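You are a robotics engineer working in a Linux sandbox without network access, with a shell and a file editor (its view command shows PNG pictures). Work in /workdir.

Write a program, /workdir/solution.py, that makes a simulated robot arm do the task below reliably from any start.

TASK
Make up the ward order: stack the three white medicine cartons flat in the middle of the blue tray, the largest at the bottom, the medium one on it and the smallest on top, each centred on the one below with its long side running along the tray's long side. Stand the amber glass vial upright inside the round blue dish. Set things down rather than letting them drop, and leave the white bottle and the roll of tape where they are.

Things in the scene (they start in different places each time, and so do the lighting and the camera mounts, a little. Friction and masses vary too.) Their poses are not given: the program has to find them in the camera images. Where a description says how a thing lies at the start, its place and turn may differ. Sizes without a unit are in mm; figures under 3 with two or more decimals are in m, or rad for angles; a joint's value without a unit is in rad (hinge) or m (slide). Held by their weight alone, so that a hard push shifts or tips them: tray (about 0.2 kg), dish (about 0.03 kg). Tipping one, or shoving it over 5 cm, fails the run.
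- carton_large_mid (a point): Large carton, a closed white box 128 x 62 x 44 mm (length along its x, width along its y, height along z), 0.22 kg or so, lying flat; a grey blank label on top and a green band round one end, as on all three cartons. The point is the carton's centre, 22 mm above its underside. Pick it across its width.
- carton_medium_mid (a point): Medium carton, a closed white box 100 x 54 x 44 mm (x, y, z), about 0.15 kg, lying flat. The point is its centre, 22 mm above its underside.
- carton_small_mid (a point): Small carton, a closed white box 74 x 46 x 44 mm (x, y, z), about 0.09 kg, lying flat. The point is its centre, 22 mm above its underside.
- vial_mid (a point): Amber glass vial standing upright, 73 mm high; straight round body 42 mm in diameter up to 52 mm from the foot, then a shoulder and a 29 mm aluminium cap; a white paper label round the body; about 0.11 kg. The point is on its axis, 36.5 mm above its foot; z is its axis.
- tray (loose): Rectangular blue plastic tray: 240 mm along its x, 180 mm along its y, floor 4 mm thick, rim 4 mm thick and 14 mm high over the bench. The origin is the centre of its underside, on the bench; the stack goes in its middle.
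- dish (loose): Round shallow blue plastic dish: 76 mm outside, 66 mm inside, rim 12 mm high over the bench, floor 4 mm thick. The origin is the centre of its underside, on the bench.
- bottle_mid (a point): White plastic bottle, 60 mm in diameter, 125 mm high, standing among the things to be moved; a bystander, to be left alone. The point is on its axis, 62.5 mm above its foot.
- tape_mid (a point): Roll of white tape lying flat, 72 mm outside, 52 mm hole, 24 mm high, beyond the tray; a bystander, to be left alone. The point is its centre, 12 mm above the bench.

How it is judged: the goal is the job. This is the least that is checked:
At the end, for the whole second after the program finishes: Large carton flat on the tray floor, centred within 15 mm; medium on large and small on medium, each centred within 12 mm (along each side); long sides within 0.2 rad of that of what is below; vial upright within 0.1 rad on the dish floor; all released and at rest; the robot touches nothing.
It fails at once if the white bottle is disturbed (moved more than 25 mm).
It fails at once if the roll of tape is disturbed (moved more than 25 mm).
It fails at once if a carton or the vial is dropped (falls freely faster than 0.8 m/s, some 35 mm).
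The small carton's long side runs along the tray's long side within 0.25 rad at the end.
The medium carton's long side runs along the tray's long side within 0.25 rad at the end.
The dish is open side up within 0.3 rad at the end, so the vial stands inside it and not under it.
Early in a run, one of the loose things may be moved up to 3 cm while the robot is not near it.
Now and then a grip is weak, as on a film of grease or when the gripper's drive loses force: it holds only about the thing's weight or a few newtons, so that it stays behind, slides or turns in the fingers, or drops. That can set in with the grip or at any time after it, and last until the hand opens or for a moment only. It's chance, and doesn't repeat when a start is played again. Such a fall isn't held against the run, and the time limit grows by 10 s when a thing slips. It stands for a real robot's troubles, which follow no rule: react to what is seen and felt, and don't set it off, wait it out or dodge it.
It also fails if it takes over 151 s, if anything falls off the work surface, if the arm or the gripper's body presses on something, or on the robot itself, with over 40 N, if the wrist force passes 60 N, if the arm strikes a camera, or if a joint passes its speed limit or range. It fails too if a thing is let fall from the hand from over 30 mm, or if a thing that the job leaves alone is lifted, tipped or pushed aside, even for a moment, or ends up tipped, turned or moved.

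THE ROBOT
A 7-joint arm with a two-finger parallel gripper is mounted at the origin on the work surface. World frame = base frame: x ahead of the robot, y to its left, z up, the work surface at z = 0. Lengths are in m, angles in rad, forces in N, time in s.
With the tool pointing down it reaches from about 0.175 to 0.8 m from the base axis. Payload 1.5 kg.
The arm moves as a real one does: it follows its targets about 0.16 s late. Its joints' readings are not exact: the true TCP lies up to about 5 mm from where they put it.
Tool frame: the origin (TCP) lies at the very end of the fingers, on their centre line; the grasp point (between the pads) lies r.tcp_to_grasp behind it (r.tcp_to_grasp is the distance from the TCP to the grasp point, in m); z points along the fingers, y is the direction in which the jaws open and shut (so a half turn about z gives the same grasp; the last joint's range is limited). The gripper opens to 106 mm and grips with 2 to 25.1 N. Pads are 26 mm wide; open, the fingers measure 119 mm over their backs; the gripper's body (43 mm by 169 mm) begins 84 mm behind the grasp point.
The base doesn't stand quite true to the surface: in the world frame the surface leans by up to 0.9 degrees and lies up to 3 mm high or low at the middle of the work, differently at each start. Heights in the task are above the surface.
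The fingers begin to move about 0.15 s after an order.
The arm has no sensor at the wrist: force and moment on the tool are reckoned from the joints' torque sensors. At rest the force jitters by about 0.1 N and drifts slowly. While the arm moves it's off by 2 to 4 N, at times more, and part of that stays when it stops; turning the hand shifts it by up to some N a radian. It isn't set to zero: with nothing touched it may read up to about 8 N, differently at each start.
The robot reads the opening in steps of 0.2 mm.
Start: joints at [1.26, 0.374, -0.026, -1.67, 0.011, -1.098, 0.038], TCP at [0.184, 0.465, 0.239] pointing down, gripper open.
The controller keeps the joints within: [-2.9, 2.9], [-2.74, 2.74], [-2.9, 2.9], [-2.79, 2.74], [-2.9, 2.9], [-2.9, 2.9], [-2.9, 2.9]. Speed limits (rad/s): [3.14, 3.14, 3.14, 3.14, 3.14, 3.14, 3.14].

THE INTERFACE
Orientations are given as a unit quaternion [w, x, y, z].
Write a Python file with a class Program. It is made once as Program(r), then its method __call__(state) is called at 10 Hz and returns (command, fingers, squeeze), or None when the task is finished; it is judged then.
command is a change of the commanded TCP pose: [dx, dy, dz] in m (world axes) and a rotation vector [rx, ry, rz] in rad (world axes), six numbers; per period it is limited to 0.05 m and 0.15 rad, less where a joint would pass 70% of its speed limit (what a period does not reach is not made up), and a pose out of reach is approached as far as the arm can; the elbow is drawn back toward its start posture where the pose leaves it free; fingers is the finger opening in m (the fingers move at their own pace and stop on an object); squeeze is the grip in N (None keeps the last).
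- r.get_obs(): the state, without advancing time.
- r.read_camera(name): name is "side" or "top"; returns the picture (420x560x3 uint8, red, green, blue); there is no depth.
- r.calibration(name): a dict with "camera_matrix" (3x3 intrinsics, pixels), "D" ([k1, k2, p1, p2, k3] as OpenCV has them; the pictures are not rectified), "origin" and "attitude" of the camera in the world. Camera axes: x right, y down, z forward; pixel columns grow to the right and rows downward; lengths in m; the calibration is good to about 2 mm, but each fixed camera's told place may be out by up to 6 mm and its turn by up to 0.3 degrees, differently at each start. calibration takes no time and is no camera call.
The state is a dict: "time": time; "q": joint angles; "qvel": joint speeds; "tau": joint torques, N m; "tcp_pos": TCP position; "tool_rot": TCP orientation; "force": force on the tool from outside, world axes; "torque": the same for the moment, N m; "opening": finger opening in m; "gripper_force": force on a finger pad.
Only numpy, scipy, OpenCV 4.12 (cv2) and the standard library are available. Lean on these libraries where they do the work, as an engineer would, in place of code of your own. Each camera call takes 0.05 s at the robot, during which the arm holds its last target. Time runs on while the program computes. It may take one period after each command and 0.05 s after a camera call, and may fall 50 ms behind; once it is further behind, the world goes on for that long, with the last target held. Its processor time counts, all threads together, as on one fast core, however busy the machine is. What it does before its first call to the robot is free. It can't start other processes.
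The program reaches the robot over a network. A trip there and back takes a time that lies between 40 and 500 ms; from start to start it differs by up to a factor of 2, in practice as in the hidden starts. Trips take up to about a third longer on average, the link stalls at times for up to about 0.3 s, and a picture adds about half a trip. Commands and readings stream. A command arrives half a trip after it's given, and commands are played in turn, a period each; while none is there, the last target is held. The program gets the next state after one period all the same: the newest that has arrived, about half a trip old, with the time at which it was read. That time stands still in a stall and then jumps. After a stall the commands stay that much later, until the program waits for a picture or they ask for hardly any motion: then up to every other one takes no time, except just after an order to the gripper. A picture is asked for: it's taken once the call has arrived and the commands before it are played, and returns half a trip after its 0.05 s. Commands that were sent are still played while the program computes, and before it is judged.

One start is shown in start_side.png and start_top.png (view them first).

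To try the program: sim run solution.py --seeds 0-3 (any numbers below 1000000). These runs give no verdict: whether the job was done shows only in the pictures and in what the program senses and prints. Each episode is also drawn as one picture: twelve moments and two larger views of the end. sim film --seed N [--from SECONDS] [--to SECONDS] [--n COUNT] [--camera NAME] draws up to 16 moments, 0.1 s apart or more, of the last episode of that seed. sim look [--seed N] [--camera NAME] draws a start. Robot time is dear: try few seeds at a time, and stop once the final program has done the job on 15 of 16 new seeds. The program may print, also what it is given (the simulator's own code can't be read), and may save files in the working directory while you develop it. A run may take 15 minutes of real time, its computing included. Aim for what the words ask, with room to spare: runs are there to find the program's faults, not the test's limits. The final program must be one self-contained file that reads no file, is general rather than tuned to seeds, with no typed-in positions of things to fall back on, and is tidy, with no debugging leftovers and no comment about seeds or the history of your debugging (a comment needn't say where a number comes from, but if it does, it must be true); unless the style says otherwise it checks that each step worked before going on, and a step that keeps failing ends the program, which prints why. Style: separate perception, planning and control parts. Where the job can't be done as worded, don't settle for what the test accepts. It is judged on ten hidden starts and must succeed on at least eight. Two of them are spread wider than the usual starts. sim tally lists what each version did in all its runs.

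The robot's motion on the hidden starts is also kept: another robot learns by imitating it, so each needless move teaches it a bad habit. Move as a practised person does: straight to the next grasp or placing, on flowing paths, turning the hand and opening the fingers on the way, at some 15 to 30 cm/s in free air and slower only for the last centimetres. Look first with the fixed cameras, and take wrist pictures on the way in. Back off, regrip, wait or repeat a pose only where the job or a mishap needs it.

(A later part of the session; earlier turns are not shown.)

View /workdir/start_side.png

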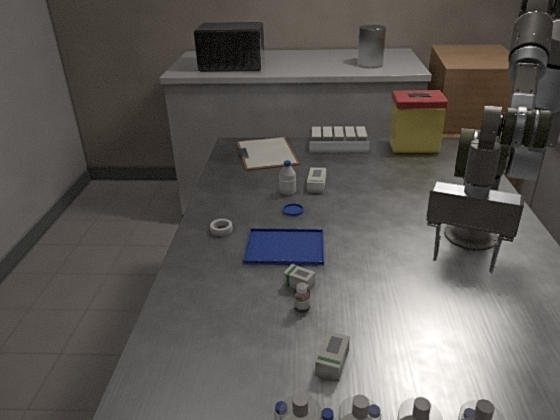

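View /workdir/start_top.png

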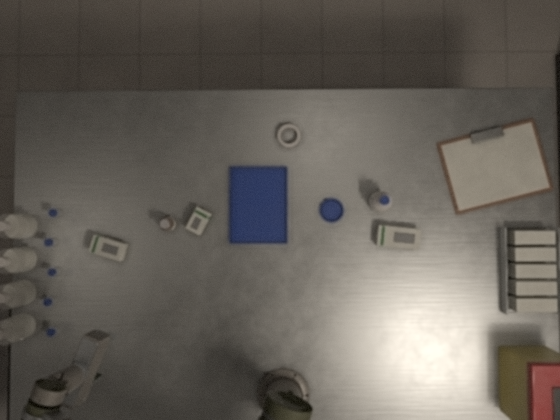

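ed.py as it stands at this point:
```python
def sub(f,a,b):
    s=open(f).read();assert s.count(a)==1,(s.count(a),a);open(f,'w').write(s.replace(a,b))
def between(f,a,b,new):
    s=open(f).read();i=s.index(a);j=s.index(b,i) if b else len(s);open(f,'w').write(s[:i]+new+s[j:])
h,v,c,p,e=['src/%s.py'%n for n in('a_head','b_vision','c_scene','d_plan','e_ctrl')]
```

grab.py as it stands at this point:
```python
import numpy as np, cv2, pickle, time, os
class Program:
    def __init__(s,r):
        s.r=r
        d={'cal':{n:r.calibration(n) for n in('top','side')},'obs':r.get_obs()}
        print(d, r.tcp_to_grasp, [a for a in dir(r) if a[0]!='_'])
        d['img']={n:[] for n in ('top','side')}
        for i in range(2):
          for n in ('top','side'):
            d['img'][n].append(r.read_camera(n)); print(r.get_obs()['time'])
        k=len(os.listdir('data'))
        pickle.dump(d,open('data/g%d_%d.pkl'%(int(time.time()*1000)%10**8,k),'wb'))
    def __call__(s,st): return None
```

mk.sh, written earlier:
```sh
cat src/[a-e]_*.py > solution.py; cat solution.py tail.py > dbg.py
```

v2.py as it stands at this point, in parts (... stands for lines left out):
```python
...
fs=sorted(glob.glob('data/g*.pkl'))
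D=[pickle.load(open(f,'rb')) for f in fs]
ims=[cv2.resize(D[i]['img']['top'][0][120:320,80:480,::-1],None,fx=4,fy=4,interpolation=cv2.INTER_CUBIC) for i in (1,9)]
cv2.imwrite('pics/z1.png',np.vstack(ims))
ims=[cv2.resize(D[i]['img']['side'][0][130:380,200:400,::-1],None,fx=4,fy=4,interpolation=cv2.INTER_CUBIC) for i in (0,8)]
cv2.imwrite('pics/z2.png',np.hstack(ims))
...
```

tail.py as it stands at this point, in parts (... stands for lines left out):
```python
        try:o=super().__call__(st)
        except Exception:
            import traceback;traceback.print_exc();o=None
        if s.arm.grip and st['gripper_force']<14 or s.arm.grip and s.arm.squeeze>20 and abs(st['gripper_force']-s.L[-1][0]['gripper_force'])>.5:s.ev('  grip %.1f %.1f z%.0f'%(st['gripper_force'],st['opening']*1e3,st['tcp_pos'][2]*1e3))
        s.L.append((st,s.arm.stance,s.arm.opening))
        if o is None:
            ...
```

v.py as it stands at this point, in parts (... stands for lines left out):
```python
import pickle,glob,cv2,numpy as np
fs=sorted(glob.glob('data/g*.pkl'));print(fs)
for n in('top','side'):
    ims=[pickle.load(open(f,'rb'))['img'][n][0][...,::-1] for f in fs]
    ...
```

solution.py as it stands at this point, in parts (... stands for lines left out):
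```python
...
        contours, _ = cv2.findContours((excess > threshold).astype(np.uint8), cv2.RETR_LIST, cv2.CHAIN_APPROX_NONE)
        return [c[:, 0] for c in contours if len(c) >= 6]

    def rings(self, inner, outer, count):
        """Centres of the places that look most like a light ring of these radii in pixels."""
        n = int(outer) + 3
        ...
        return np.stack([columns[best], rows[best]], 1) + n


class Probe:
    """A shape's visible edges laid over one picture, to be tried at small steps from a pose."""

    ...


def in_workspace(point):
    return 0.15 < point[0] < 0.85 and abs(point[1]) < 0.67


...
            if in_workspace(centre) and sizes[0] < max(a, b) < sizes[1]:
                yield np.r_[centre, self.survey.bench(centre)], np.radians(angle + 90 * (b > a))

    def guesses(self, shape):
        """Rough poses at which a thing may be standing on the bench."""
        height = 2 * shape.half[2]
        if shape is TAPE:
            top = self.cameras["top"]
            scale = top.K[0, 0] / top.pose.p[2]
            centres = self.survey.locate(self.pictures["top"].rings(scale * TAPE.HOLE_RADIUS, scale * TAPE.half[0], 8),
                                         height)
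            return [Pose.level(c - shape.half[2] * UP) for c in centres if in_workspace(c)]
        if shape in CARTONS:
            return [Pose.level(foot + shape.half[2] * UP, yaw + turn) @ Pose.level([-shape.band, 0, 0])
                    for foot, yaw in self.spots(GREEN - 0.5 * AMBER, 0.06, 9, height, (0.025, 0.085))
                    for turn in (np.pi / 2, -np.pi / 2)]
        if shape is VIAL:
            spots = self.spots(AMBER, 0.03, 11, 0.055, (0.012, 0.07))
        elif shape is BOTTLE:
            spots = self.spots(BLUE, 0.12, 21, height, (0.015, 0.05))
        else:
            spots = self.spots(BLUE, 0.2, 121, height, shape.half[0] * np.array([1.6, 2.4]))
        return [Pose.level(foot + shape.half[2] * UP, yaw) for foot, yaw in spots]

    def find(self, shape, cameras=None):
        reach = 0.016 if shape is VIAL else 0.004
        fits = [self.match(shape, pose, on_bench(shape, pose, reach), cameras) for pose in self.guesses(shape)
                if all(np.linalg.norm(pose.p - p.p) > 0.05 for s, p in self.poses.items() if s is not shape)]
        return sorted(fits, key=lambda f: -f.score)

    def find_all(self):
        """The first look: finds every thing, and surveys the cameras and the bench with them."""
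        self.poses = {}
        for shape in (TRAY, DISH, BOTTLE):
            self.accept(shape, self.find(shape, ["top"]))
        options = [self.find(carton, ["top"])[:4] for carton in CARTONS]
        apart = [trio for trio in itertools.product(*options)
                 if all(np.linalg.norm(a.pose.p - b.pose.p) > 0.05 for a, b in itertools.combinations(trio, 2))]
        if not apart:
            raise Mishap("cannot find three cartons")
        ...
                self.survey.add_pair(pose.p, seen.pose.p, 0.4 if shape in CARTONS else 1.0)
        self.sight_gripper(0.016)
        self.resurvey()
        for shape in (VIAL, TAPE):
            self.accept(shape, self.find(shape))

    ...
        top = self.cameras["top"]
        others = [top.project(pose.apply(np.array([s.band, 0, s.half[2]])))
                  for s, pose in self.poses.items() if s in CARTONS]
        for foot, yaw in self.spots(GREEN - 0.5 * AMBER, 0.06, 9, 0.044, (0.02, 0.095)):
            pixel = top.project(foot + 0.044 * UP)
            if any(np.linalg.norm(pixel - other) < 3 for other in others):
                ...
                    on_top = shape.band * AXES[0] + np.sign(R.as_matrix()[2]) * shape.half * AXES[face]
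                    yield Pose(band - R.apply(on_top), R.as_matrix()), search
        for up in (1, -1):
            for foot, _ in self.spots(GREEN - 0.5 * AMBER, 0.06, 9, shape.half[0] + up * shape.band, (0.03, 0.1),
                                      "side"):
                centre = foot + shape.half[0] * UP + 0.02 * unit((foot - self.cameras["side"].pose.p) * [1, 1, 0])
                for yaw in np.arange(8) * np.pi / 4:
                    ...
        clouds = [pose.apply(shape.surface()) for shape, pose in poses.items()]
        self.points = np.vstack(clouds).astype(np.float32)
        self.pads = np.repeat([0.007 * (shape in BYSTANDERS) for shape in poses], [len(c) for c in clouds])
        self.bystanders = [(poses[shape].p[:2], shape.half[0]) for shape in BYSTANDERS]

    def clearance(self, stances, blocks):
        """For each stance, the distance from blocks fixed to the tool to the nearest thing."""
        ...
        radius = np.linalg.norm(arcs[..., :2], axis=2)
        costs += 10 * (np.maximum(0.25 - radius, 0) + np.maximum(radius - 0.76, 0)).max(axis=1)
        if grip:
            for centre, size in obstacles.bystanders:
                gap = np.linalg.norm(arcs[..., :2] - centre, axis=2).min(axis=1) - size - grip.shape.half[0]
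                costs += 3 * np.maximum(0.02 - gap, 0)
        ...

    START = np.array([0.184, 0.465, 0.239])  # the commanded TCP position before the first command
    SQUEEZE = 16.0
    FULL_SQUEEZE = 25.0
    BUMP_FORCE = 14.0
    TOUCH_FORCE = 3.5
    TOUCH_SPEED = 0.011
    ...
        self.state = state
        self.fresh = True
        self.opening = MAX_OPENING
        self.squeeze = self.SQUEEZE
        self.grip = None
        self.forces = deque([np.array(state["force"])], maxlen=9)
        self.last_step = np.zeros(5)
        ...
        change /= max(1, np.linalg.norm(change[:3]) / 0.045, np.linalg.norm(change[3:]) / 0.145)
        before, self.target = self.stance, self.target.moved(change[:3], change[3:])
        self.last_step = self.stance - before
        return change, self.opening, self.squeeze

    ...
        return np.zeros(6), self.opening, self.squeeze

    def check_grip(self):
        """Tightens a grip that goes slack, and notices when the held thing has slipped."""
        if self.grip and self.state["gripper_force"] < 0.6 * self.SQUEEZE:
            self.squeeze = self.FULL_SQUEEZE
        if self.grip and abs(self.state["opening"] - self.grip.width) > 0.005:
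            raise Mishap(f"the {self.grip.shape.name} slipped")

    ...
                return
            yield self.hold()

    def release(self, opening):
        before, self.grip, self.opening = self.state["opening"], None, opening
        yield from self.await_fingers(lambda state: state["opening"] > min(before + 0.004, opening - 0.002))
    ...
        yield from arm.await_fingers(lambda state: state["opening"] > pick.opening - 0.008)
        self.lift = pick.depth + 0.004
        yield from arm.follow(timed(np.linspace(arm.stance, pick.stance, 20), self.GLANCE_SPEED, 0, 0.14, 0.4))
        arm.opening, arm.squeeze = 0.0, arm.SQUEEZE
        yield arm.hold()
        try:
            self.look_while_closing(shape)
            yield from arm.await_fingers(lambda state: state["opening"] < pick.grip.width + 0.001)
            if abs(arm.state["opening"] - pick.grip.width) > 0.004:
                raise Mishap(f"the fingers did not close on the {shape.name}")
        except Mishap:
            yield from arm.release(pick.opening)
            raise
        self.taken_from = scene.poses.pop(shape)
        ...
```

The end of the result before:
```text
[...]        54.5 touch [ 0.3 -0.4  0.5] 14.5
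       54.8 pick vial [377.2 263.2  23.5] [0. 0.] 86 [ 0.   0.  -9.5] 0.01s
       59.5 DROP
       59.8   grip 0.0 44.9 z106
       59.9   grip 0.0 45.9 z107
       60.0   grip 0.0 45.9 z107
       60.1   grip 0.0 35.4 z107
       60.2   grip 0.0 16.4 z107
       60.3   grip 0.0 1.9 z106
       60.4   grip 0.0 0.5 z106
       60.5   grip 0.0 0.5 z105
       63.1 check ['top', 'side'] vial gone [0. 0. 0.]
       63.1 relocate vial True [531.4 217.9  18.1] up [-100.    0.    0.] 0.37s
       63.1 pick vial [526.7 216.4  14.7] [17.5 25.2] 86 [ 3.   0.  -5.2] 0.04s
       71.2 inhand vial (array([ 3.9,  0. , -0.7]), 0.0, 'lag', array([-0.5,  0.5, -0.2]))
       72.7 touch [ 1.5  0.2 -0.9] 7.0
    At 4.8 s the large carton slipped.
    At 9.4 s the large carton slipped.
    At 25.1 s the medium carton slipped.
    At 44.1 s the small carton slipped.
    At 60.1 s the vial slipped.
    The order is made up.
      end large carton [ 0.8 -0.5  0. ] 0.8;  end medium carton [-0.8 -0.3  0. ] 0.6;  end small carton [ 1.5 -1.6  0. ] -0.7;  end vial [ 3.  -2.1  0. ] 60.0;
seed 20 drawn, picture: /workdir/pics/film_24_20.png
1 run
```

View /workdir/pics/film_24_20.png

```bash
cd /workdir; cat > show.py <<'E'
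exec(open('rep.py').read())
import sys
rows=[]
for a in sys.argv[1:]:
    id,t=a.split(':');cal,L,I=load(id);k=np.argmin([abs(i['t']-float(t))+9*(len(i['im'])<2) for i in I]);i=dict(I[k])
    if k+1<len(I):i['poses']=I[k+1]['poses'];i['err']=I[k+1]['err']
    sc=scene(cal,i)
    rows.append(np.hstack([draw(sc,'top',i['im']['top'],3)[330:1000,240:1500],draw(sc,'side',i['im']['side'],3)[400:1070,560:1260]]))
cv2.imwrite('pics/z1.png',np.vstack(rows))
E
python3 show.py 50861:28.9 50861:63.1
```

View /workdir/pics/z1.png

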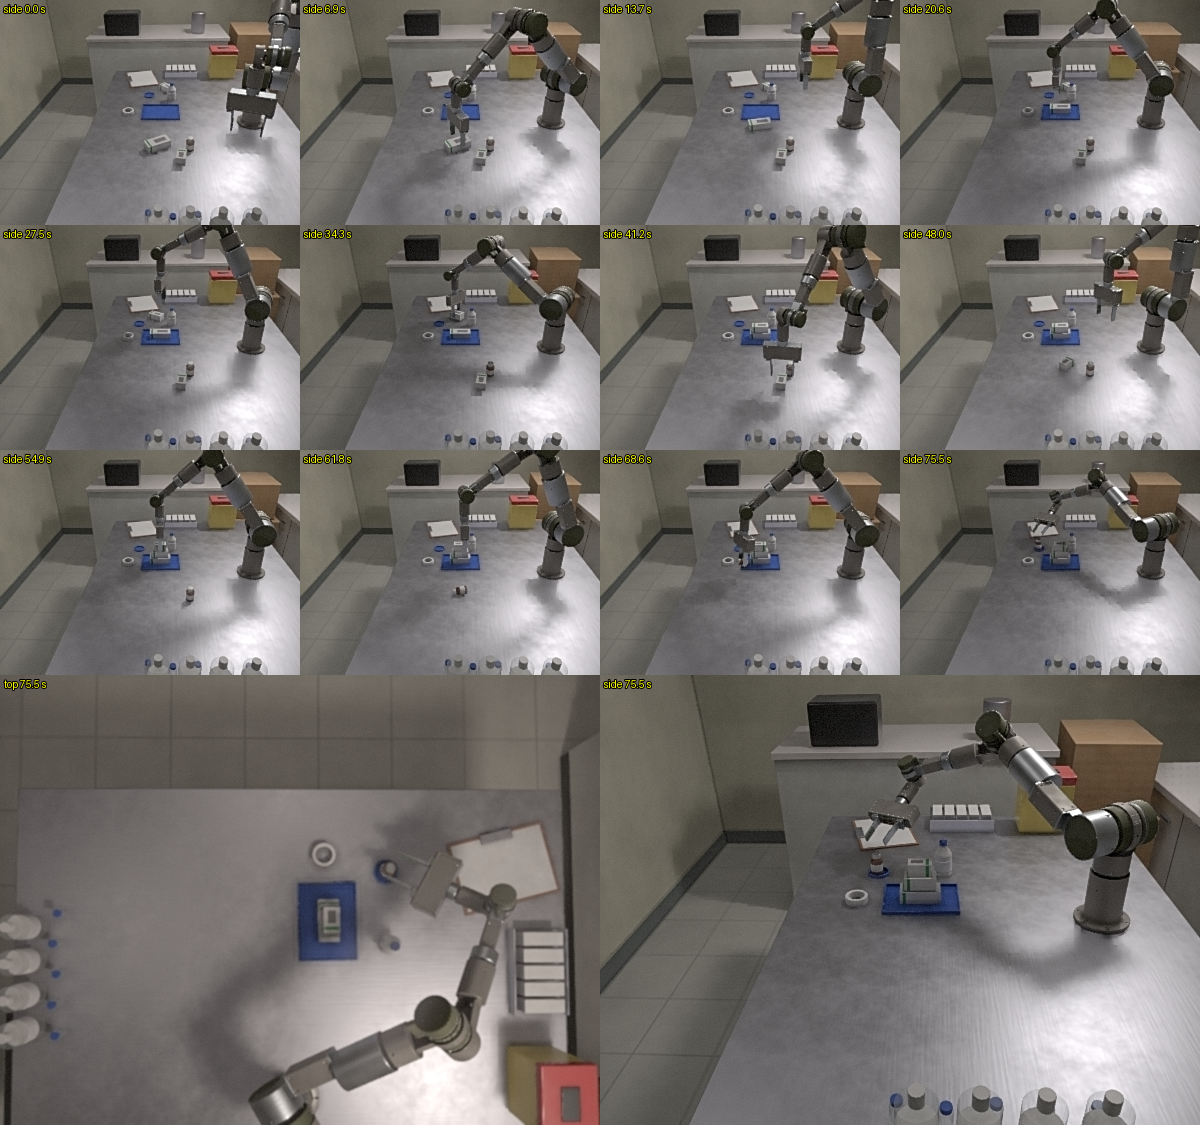

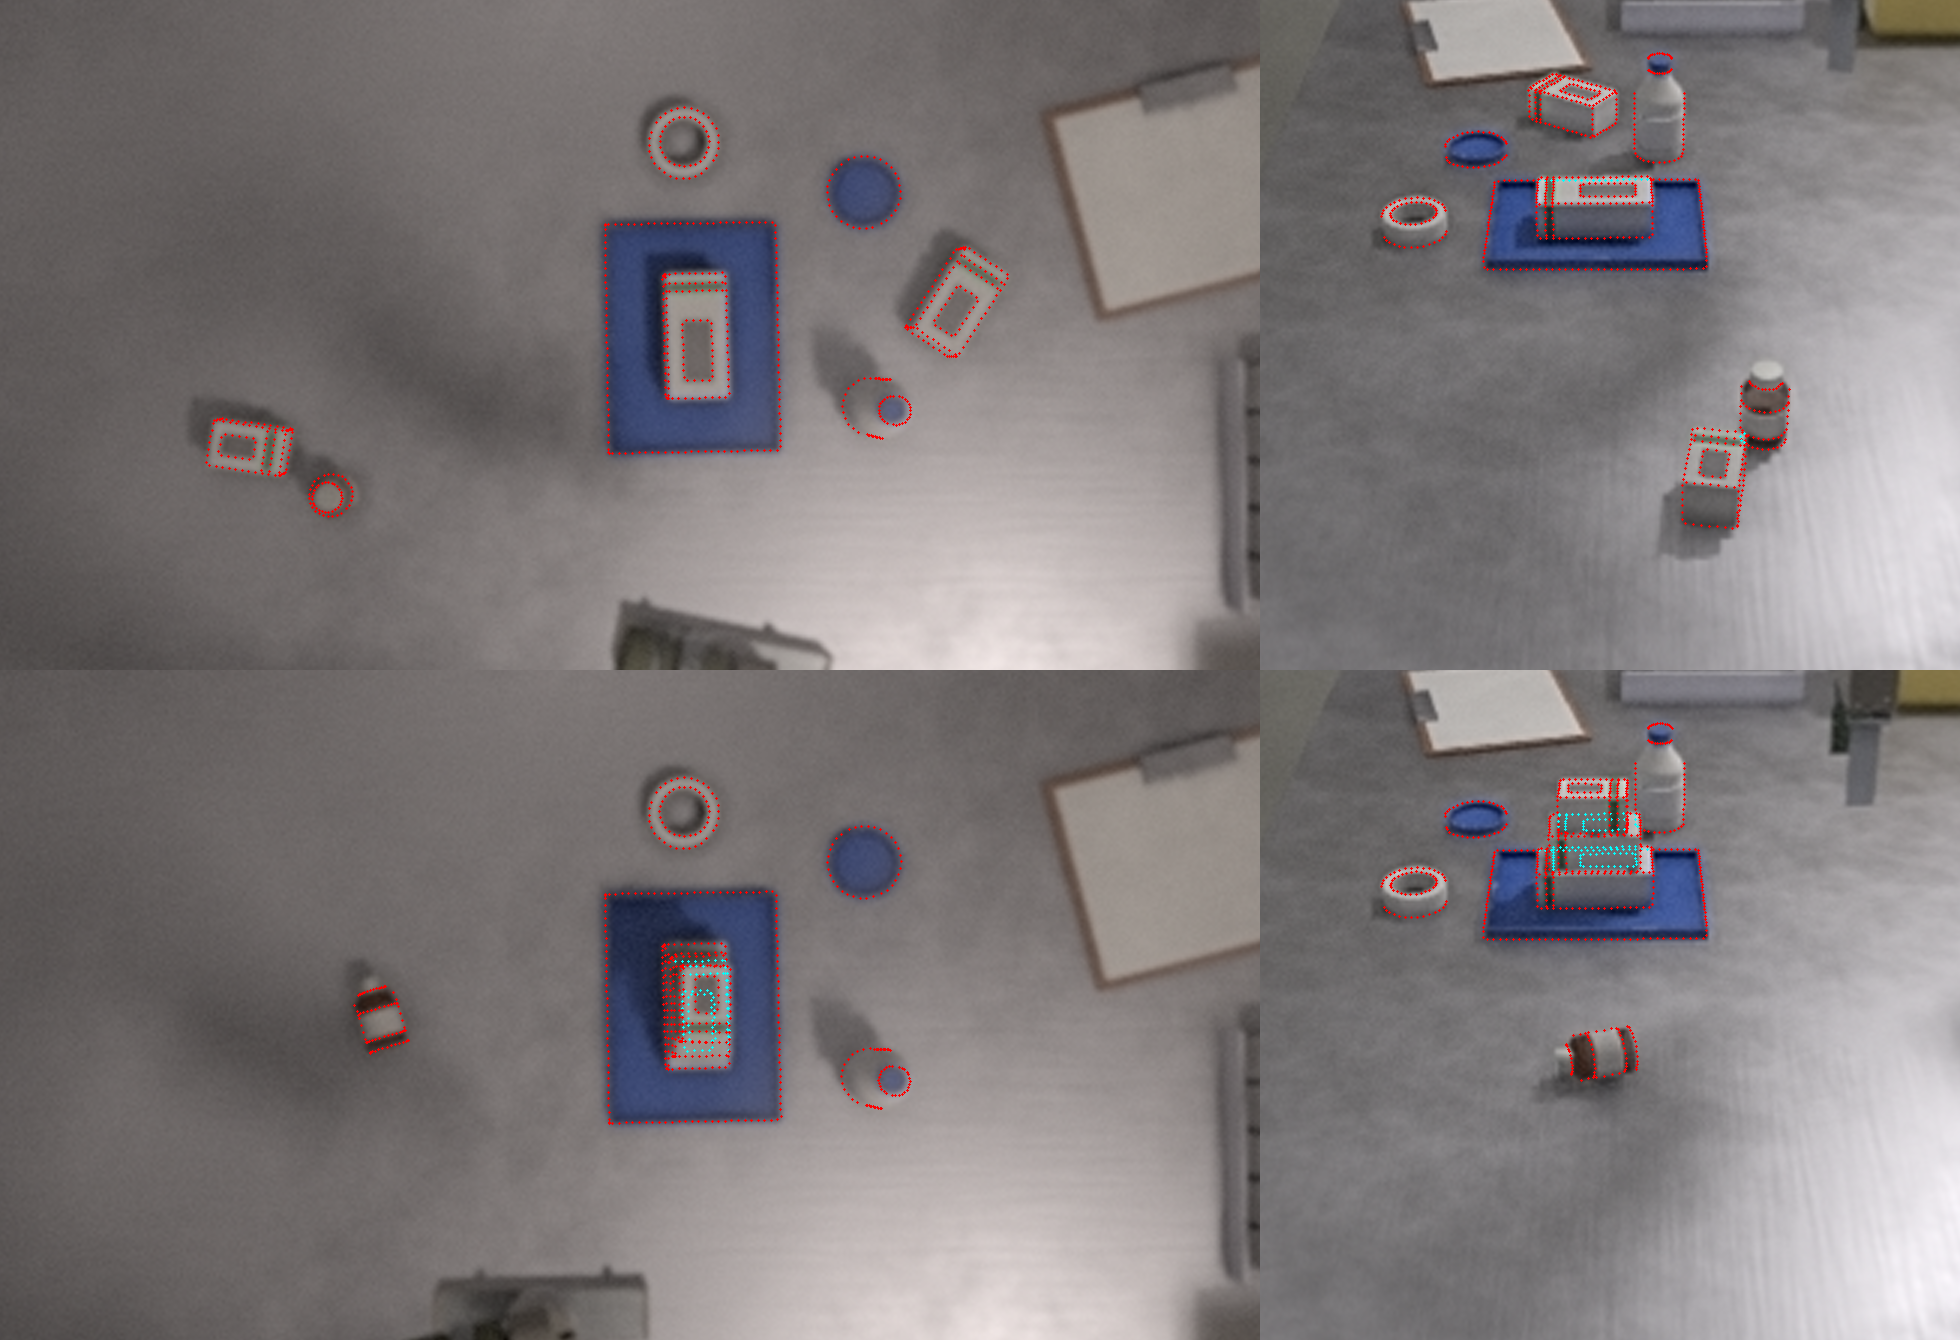

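```bash
cd /workdir; python3 - <<'E'
from ed import *
between(v,'    def rings(','class Probe','''    def rings(self, colour, inner, outer):
        """Centres of the places that look like a ring or disc of a colour, radii in pixels, the likeliest first."""
        n = int(outer) + 3
        radius = np.hypot(*np.mgrid[-n:n + 1, -n:n + 1])
        ring = cv2.GaussianBlur(((radius >= inner) & (radius < outer)).astype(np.float32), (0, 0), 1.0)
        match = cv2.matchTemplate(self.channel(colour), ring, cv2.TM_CCOEFF)
        rows, columns = np.nonzero(match == cv2.dilate(match, np.ones((n, n), np.uint8)))
        best = np.argsort(-match[rows, columns])[:60]
        return np.stack([columns[best], rows[best]], 1) + n


''')
between(c,'    def guesses(','    def find_all','''    def guesses(self, shape):
        """Rough poses at which a thing may be standing on the bench."""
        height, middle = 2 * shape.half[2], shape.half[2] * UP
        if shape in CARTONS:
            return [Pose.level(foot + middle, yaw + turn) @ Pose.level([-shape.band, 0, 0])
                    for foot, yaw in self.bands(height) for turn in (np.pi / 2, -np.pi / 2)]
        if shape is TRAY:
            return [Pose.level(foot + middle, yaw) for threshold in (0.12, 0.3)
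                    for foot, yaw in self.spots(BLUE, threshold, 121, height, (0.2, 0.3))]
        if shape is VIAL:
            return [Pose.level(foot + middle) for camera, elevation in (("top", 0.055), ("side", 0.04))
                    for foot, _ in self.spots(AMBER, 0.03, 11, elevation, (0.012, 0.09), camera)]
        colour, *radii = {TAPE: (LIGHT, TAPE.HOLE_RADIUS, TAPE.half[0]), DISH: (BLUE, 0, DISH.half[0]),
                          BOTTLE: (BLUE, 0, BOTTLE.profile[-1, 0])}[shape]
        top = self.cameras["top"]
        pixels = self.pictures["top"].rings(colour, *np.array(radii) * top.K[0, 0] / (top.pose.p[2] - height))
        centres = [c - middle for c in self.survey.locate(pixels, height) if in_workspace(c)]
        return [Pose.level(c) for c in centres if self.is_free(c, shape)][:5]

    def bands(self, elevation, camera="top"):
        return self.spots(GREEN - 0.5 * AMBER, 0.06, 9, elevation, (0.02, 0.1), camera)

    def is_free(self, point, shape):
        """Whether no other thing is known to cover a point."""
        return not any(np.all(np.abs(pose.inverse().apply(point)[:2]) < other.half[:2])
                       for other, pose in self.poses.items() if other is not shape)

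    def find(self, shape, cameras=None):
        """Fits of a thing that stands free on the bench, the best first."""
        reach = 0.016 if shape in (VIAL, TRAY) else 0.004
        fits = [self.match(shape, pose, on_bench(shape, pose, reach), cameras) for pose in self.guesses(shape)
                if self.is_free(pose.p, shape)]
        return sorted((f for f in fits if f.share > 0.6), key=lambda f: -f.score)

''')
sub(c,'for shape in (TRAY, DISH, BOTTLE):','for shape in (TRAY, DISH):')
sub(c,'for shape in (VIAL, TAPE):','for shape in (BOTTLE, TAPE, VIAL):')
sub(c,'self.spots(GREEN - 0.5 * AMBER, 0.06, 9, 0.044, (0.02, 0.095))','self.bands(0.044)')
sub(c,'''self.spots(GREEN - 0.5 * AMBER, 0.06, 9, shape.half[0] + up * shape.band, (0.03, 0.1),
                                      "side"):''','self.bands(shape.half[0] + up * shape.band, "side"):')
sub(c,'0.15 < point[0] < 0.85 and abs(point[1]) < 0.67','0.15 < point[0] < 0.95 and abs(point[1]) < 0.68')
sub(p,'''        self.bystanders = [(poses[shape].p[:2], shape.half[0]) for shape in BYSTANDERS]
''','        self.poses = poses\n')
between(p,'            for centre, size in obstacles.bystanders','        at_ends','''            # Carry round, rather than over, what a falling thing would upset.
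            for shape, weight in ((BOTTLE, 3), (TAPE, 3), (DISH, 1.5 * (grip.shape is not VIAL))):
                distance = np.linalg.norm(arcs[..., :2] - obstacles.poses[shape].p[:2], axis=2).min(axis=1)
                costs += weight * np.maximum(shape.half[0] + grip.shape.half[0] + 0.015 - distance, 0)
''')
sub(e,'    FULL_SQUEEZE = 25.0\n','');sub(e,'        self.squeeze = self.SQUEEZE\n','')
sub(e,'''        """Tightens a grip that goes slack, and notices when the held thing has slipped."""
        if self.grip and self.state["gripper_force"] < 0.6 * self.SQUEEZE:
            self.squeeze = self.FULL_SQUEEZE
''','')
s=open(e).read().replace('self.squeeze','self.SQUEEZE');open(e,'w').write(s)
sub(e,'''        arm.opening, arm.squeeze = 0.0, arm.SQUEEZE
        yield arm.hold()
''','''        arm.opening = 0.0
        yield arm.hold()
''')
between(e,'            yield from arm.await_fingers(lambda state: state["opening"] < pick','        except Mishap:\n            yield from arm.release','''            if not (yield from arm.grasp(pick.grip.width)):
                raise Mishap(f"the fingers did not close on the {shape.name}")
''')
sub(e,'    def release(self','''    def grasp(self, width):
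        """Closes the fingers, afresh if the grip feels slack. Returns whether they hold something of this width."""
        for _ in range(3):
            self.opening = 0.0
            yield from self.await_fingers(lambda state: state["opening"] < width + 0.003
                                          and (state["gripper_force"] > 2 or state["opening"] < width - 0.004))
            if abs(self.state["opening"] - width) > 0.004:
                return False
            if self.state["gripper_force"] < 0.6 * self.SQUEEZE:
                yield self.hold()
            if self.state["gripper_force"] > 0.6 * self.SQUEEZE:
                return True
            print(f"At {self.state['time']:.1f} s the grip is slack.")
            yield from self.release(width + 0.016)
        return False

    def release(self''')
sub('tail.py'," or s.arm.grip and s.arm.squeeze>20 and abs(st['gripper_force']-s.L[-1][0]['gripper_force'])>.5"," and st['opening']>.015")
E
sh mk.sh; sed -i 's/range(2)/range(1)/; /print(d,/d' grab.py; sim run grab.py --seeds 100-139 | grep -c ran
cat > t6.py <<'E'
exec(open('rep.py').read())
import sys
G=[pickle.load(open(f,'rb')) for f in sorted(glob.glob('data/g*.pkl'))];out=[];ims=[]
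for k,d in enumerate(G):
    t=time.process_time();sc=Scene(d['cal']);T=Pose(d['obs']['tcp_pos'],from_quaternion(d['obs']['tool_rot']))
    sc.show({n:d['img'][n][0] for n in d['cal']},T,.106)
    try:sc.find_all()
    except Mishap as m:print(k,m);continue
    t=time.process_time()-t;o=''
    for s,p in sc.poses.items():
        if s in CARTONS:
            own=sc.match(s,p,on_bench(s,p,.004),['top']).score
            alt=max(sc.match(x,p@Pose.level([s.band-x.band,0,0]),on_bench(s,p,.004),['top']).score if False else fit([sc.pictures['top']],x,p@Pose.level([s.band-x.band,0,0]),on_bench(s,p,.004),sc.blocks(s)).score for x in CARTONS if x is not s);f=[own,alt]
        else:
            F=sc.find(s);f=[F[0].score,max([x.score for x in F if np.linalg.norm(x.pose.p-p.p)>.03],default=0)]
        o+='%s %.1f/%.1f '%(s.name[:4],*f)
    print(k,'%.2f'%t,o,len(sc.survey.pairs),len(sc.survey.anchors),'%.1f'%np.abs(sc.survey.errors/sc.survey.SPREAD).max(),{sc.check(s)[0] for s in sc.poses})
    out.append((d['cal'],{s.name:(p.p,p.R) for s,p in sc.poses.items()}));ims.append(draw(sc,'top',d['img']['top'][0],1)[100:320,60:500])
pickle.dump(out,open('data/layouts.pkl','wb'))
for n in SH:
    P=np.array([o[1][n][0] for o in out])*1e3;print(n,P.min(0),P.max(0))
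ims=[d['img']['top'][0][100:320,60:500,::-1] for d in G[12:]]
cv2.imwrite('pics/z1.png',np.vstack([np.hstack(ims[i:i+4]) for i in range(0,40,4)]))
E
python3 t6.py
```

View /workdir/pics/z1.png

```text
40
0 0.26 tray 2.5/0.6 dish 2.5/0.6 larg 2.1/1.7 medi 2.2/1.7 smal 2.1/1.4 bott 2.3/0.8 tape 2.5/0.8 vial 2.2/0.7  5 2 1.4 {'still'}
1 0.23 tray 2.5/0.7 dish 2.4/0.7 larg 1.9/1.7 medi 2.2/1.5 smal 2.2/1.6 bott 2.1/1.0 tape 2.6/0.8 vial 2.1/0.6  5 2 1.6 {'still'}
2 0.25 tray 2.2/0.5 dish 2.4/0.5 larg 2.0/2.0 medi 2.5/2.0 smal 2.2/1.6 bott 1.9/0.8 tape 2.5/0.7 vial 1.7/0.6  5 2 1.6 {'moved', 'still'}
3 0.30 tray 2.4/0.6 dish 2.3/0.6 larg 2.2/1.5 medi 2.3/1.5 smal 2.4/1.7 bott 1.7/0.8 tape 2.7/0.9 vial 1.9/0.8  5 2 1.0 {'still'}
4 0.26 tray 2.4/0.5 dish 2.4/0.3 larg 2.5/1.8 medi 2.4/1.7 smal 1.8/1.3 bott 2.6/0.7 tape 2.8/1.3 vial 2.1/0.8  5 2 1.5 {'still'}
5 0.23 tray 2.5/0.5 dish 2.4/0.6 larg 2.6/1.9 medi 2.3/1.7 smal 2.3/1.7 bott 2.4/0.9 tape 2.6/0.8 vial 1.9/0.5  5 2 0.7 {'still'}
6 0.22 tray 2.4/0.2 dish 2.4/0.3 larg 1.9/1.5 medi 1.9/1.4 smal 1.9/1.2 bott 1.8/0.7 tape 2.6/0.8 vial 2.1/0.5  5 2 0.9 {'still'}
7 0.23 tray 2.5/0.6 dish 2.5/0.6 larg 2.4/1.8 medi 2.4/1.6 smal 2.6/1.7 bott 2.1/0.8 tape 2.7/0.8 vial 2.0/0.6  5 2 1.4 {'still'}
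8 0.23 tray 2.4/0.4 dish 2.3/0.5 larg 2.3/1.7 medi 2.2/1.7 smal 2.3/1.6 bott 1.9/0.7 tape 2.6/1.3 vial 1.9/0.9  5 2 0.6 {'still'}
9 0.40 tray 2.4/0.5 dish 2.3/0.6 larg 2.0/1.7 medi 2.4/1.6 smal 1.8/1.3 bott 2.2/0.7 tape 2.7/0.8 vial 2.1/0.6  5 2 1.6 {'still'}
10 0.40 tray 2.2/0.4 dish 2.1/0.3 larg 2.1/1.5 medi 2.4/1.8 smal 2.3/1.4 bott 1.8/0.8 tape 2.4/0.7 vial 2.0/0.6  5 2 1.0 {'still'}
11 0.40 tray 2.5/0.5 dish 2.5/0.5 larg 2.4/1.5 medi 2.4/1.9 smal 2.1/1.4 bott 1.7/0.8 tape 2.7/0.8 vial 2.1/0.5  5 2 1.6 {'still'}
12 0.35 tray 2.5/0.8 dish 2.4/0.8 larg 2.5/1.8 medi 2.4/1.8 smal 2.7/1.9 bott 2.3/0.8 tape 2.7/0.8 vial 2.2/1.0  5 2 1.3 {'still'}
13 0.35 tray 2.7/0.7 dish 2.5/0.6 larg 2.2/1.5 medi 2.1/1.7 smal 2.4/1.4 bott 2.2/0.8 tape 2.7/0.9 vial 2.0/0.7  5 2 0.7 {'still'}
14 cannot find the bottle
15 0.38 tray 2.4/0.0 dish 2.3/0.6 larg 2.4/1.8 medi 2.4/1.8 smal 2.2/1.1 bott 2.1/0.8 tape 2.3/1.0 vial 1.9/0.7  5 2 1.1 {'still'}
16 0.24 tray 2.6/0.5 dish 2.5/0.6 larg 2.0/1.5 medi 1.9/1.4 smal 2.4/1.6 bott 2.6/0.9 tape 2.7/1.1 vial 1.9/0.5  5 2 0.9 {'still'}
17 0.23 tray 2.6/0.7 dish 2.5/0.7 larg 2.5/1.9 medi 2.4/1.8 smal 2.6/1.7 bott 2.4/0.8 tape 2.1/0.7 vial 2.1/0.4  5 2 1.5 {'still'}
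18 0.23 tray 2.2/0.8 dish 2.3/0.7 larg 2.4/1.7 medi 2.3/1.8 smal 2.0/1.6 bott 2.3/0.8 tape 2.8/1.2 vial 2.2/0.6  5 2 0.7 {'still'}
19 0.22 tray 2.6/0.5 dish 2.5/0.6 larg 2.2/1.8 medi 2.4/1.9 smal 2.4/1.5 bott 2.2/0.8 tape 2.4/0.8 vial 2.0/0.6  5 2 1.0 {'still'}
20 0.22 tray 2.6/0.6 dish 2.5/0.6 larg 2.6/1.9 medi 2.2/1.7 smal 2.2/1.3 bott 2.4/0.8 tape 2.2/0.8 vial 2.1/0.6  5 2 1.0 {'still'}
21 0.23 tray 2.7/0.5 dish 2.4/0.5 larg 2.2/1.7 medi 2.1/1.8 smal 2.0/1.5 bott 1.8/0.8 tape 2.6/0.8 vial 2.0/0.5  5 2 1.3 {'still'}
22 0.24 tray 2.7/0.5 dish 2.5/0.6 larg 2.5/1.8 medi 2.6/2.1 smal 2.5/1.6 bott 1.9/0.8 tape 2.8/1.1 vial 2.2/0.7  5 2 1.0 {'still'}
23 0.22 tray 2.6/0.0 dish 2.6/0.5 larg 1.9/1.7 medi 2.6/1.9 smal 2.0/1.3 bott 2.2/0.8 tape 2.5/0.4 vial 2.3/0.8  5 1 2.2 {'still'}
24 0.25 tray 2.6/0.6 dish 2.5/0.6 larg 2.2/1.6 medi 2.5/1.8 smal 2.4/1.6 bott 2.2/0.8 tape 2.5/0.9 vial 2.0/0.9  5 2 1.0 {'still'}
25 0.33 tray 2.5/0.6 dish 2.4/0.6 larg 2.3/1.5 medi 2.1/1.7 smal 2.2/1.5 bott 1.8/0.8 tape 2.8/0.7 vial 1.7/0.5  5 2 0.8 {'still'}
26 0.33 tray 2.6/0.5 dish 2.4/0.6 larg 2.2/1.8 medi 2.1/1.7 smal 2.3/1.6 bott 2.5/0.9 tape 2.6/0.8 vial 2.3/0.4  5 2 1.2 {'still'}
27 0.35 tray 2.5/0.6 dish 2.5/0.6 larg 2.2/1.6 medi 2.3/1.5 smal 2.3/1.7 bott 1.9/0.7 tape 2.6/0.8 vial 2.1/0.6  5 2 0.4 {'still'}
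28 0.35 tray 2.4/0.6 dish 2.2/0.6 larg 1.8/1.6 medi 1.8/1.5 smal 1.7/1.2 bott 2.2/0.8 tape 2.8/0.6 vial 2.2/0.6  5 2 1.0 {'still'}
29 0.27 tray 2.4/0.0 dish 2.2/0.2 larg 2.0/1.3 medi 2.1/1.6 smal 2.0/1.3 bott 1.8/0.7 tape 2.4/0.7 vial 2.1/0.6  5 2 1.6 {'still'}
30 0.22 tray 2.5/0.7 dish 2.4/0.7 larg 2.0/1.8 medi 2.5/1.8 smal 2.4/1.3 bott 1.8/0.9 tape 2.8/0.8 vial 2.1/0.6  5 2 1.0 {'still'}
31 0.23 tray 2.5/0.6 dish 2.5/0.7 larg 2.2/1.6 medi 2.4/1.7 smal 2.3/1.4 bott 2.0/0.8 tape 2.7/0.8 vial 2.0/0.6  5 2 1.5 {'still'}
32 0.22 tray 2.6/0.6 dish 2.6/0.6 larg 2.3/1.9 medi 2.6/1.9 smal 2.4/1.7 bott 2.2/0.9 tape 2.8/0.9 vial 2.0/0.6  5 2 1.3 {'still'}
33 0.23 tray 2.5/0.6 dish 2.5/0.7 larg 2.5/1.7 medi 2.6/1.9 smal 2.6/1.6 bott 2.2/0.8 tape 2.7/0.8 vial 1.9/0.4  5 2 1.3 {'still'}
34 cannot find the bottle
35 0.23 tray 2.5/0.6 dish 2.5/0.6 larg 2.5/2.0 medi 2.5/1.9 smal 2.6/1.6 bott 2.4/0.9 tape 2.3/0.8 vial 2.2/0.4  5 2 1.3 {'still'}
36 cannot find the bottle
37 0.23 tray 2.5/0.0 dish 2.2/0.6 larg 1.9/1.3 medi 1.9/1.6 smal 2.0/1.3 bott 2.3/0.6 tape 2.6/0.8 vial 1.9/0.8  5 2 1.2 {'still'}
38 0.31 tray 2.6/0.7 dish 2.4/0.7 larg 2.3/2.0 medi 2.4/1.8 smal 2.4/1.5 bott 2.3/0.7 tape 1.3/0.9 vial 2.3/0.5  5 2 1.0 {'moved', 'still'}
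39 cannot find the bottle
40 0.23 tray 2.6/0.6 dish 2.5/0.6 larg 2.6/1.9 medi 2.3/1.9 smal 2.3/1.5 bott 2.3/0.8 tape 2.8/0.9 vial 2.1/0.5  5 2 0.8 {'still'}
41 0.23 tray 2.5/0.5 dish 2.3/0.3 larg 2.5/1.6 medi 2.5/1.9 smal 2.4/1.6 bott 2.0/0.8 tape 2.9/1.0 vial 2.2/0.5  5 2 0.9 {'still'}
42 0.23 tray 2.3/0.7 dish 2.3/0.7 larg 2.4/1.7 medi 2.0/1.8 smal 2.3/1.6 bott 1.9/0.8 tape 2.6/0.7 vial 2.4/0.5  5 2 1.1 {'still'}
43 0.22 tray 2.6/0.7 dish 2.5/0.7 larg 2.4/1.7 medi 2.4/1.8 smal 2.3/1.6 bott 2.2/0.9 tape 2.9/1.3 vial 1.6/0.5  5 2 1.1 {'still'}
44 0.23 tray 2.4/0.6 dish 2.3/0.6 larg 2.4/1.9 medi 2.0/1.6 smal 2.3/1.3 bott 2.5/0.8 tape 2.8/0.8 vial 2.2/0.5  5 2 0.8 {'still'}
45 0.24 tray 2.4/0.6 dish 2.5/0.7 larg 1.9/1.7 medi 2.1/1.5 smal 2.2/1.4 bott 2.5/0.9 tape 2.7/0.8 vial 2.0/0.6  5 2 1.0 {'still'}
46 0.23 tray 2.4/0.0 dish 2.3/0.4 larg 2.5/1.7 medi 2.3/1.9 smal 2.1/1.5 bott 2.3/0.8 tape 2.6/1.1 vial 2.1/0.6  5 2 1.1 {'still'}
47 0.23 tray 2.4/0.5 dish 2.3/0.6 larg 2.5/1.8 medi 1.8/1.8 smal 2.2/1.3 bott 2.2/0.8 tape 2.9/0.8 vial 2.0/0.6  5 2 1.4 {'still'}
48 0.22 tray 2.4/0.7 dish 2.6/0.7 larg 2.2/1.7 medi 2.0/1.7 smal 2.0/1.2 bott 2.2/0.8 tape 2.7/0.8 vial 2.0/0.5  5 2 1.0 {'still'}
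49 0.21 tray 2.4/0.6 dish 2.4/0.6 larg 2.3/1.7 medi 2.3/1.6 smal 2.3/1.6 bott 2.1/0.9 tape 2.7/1.2 vial 2.2/0.7  5 2 0.6 {'still'}
50 0.22 tray 2.4/0.6 dish 2.2/0.5 larg 2.3/1.8 medi 2.2/1.5 smal 2.0/1.4 bott 2.3/0.8 tape 0.7/0.7 vial 2.1/0.5  4 2 1.1 {'still'}
51 0.24 tray 2.5/0.6 dish 2.5/0.7 larg 2.6/1.9 medi 2.5/1.8 smal 2.5/1.3 bott 2.6/0.7 tape 2.7/0.9 vial 2.1/0.5  5 2 0.6 {'still'}
large carton [ 388.  -512.    17.5] [684.8 505.3  25.4]
medium carton [ 345.1 -501.    15.5] [692.4 525.9  27.6]
small carton [ 347.7 -528.1   16.6] [666.6 506.9  28.3]
vial [ 353.4 -532.7   30.7] [678.7 489.5  40.6]
tray [ 426.5 -134.7    3.4] [681.6 131.1   9. ]
dish [ 339.8 -536.5   -0. ] [667.  530.9  12.7]
bottle [ 415.5 -465.1   56.5] [682.6 476.1  66.5]
tape [ 398.7 -179.7    7.1] [898.9 183.3  14.3]
```

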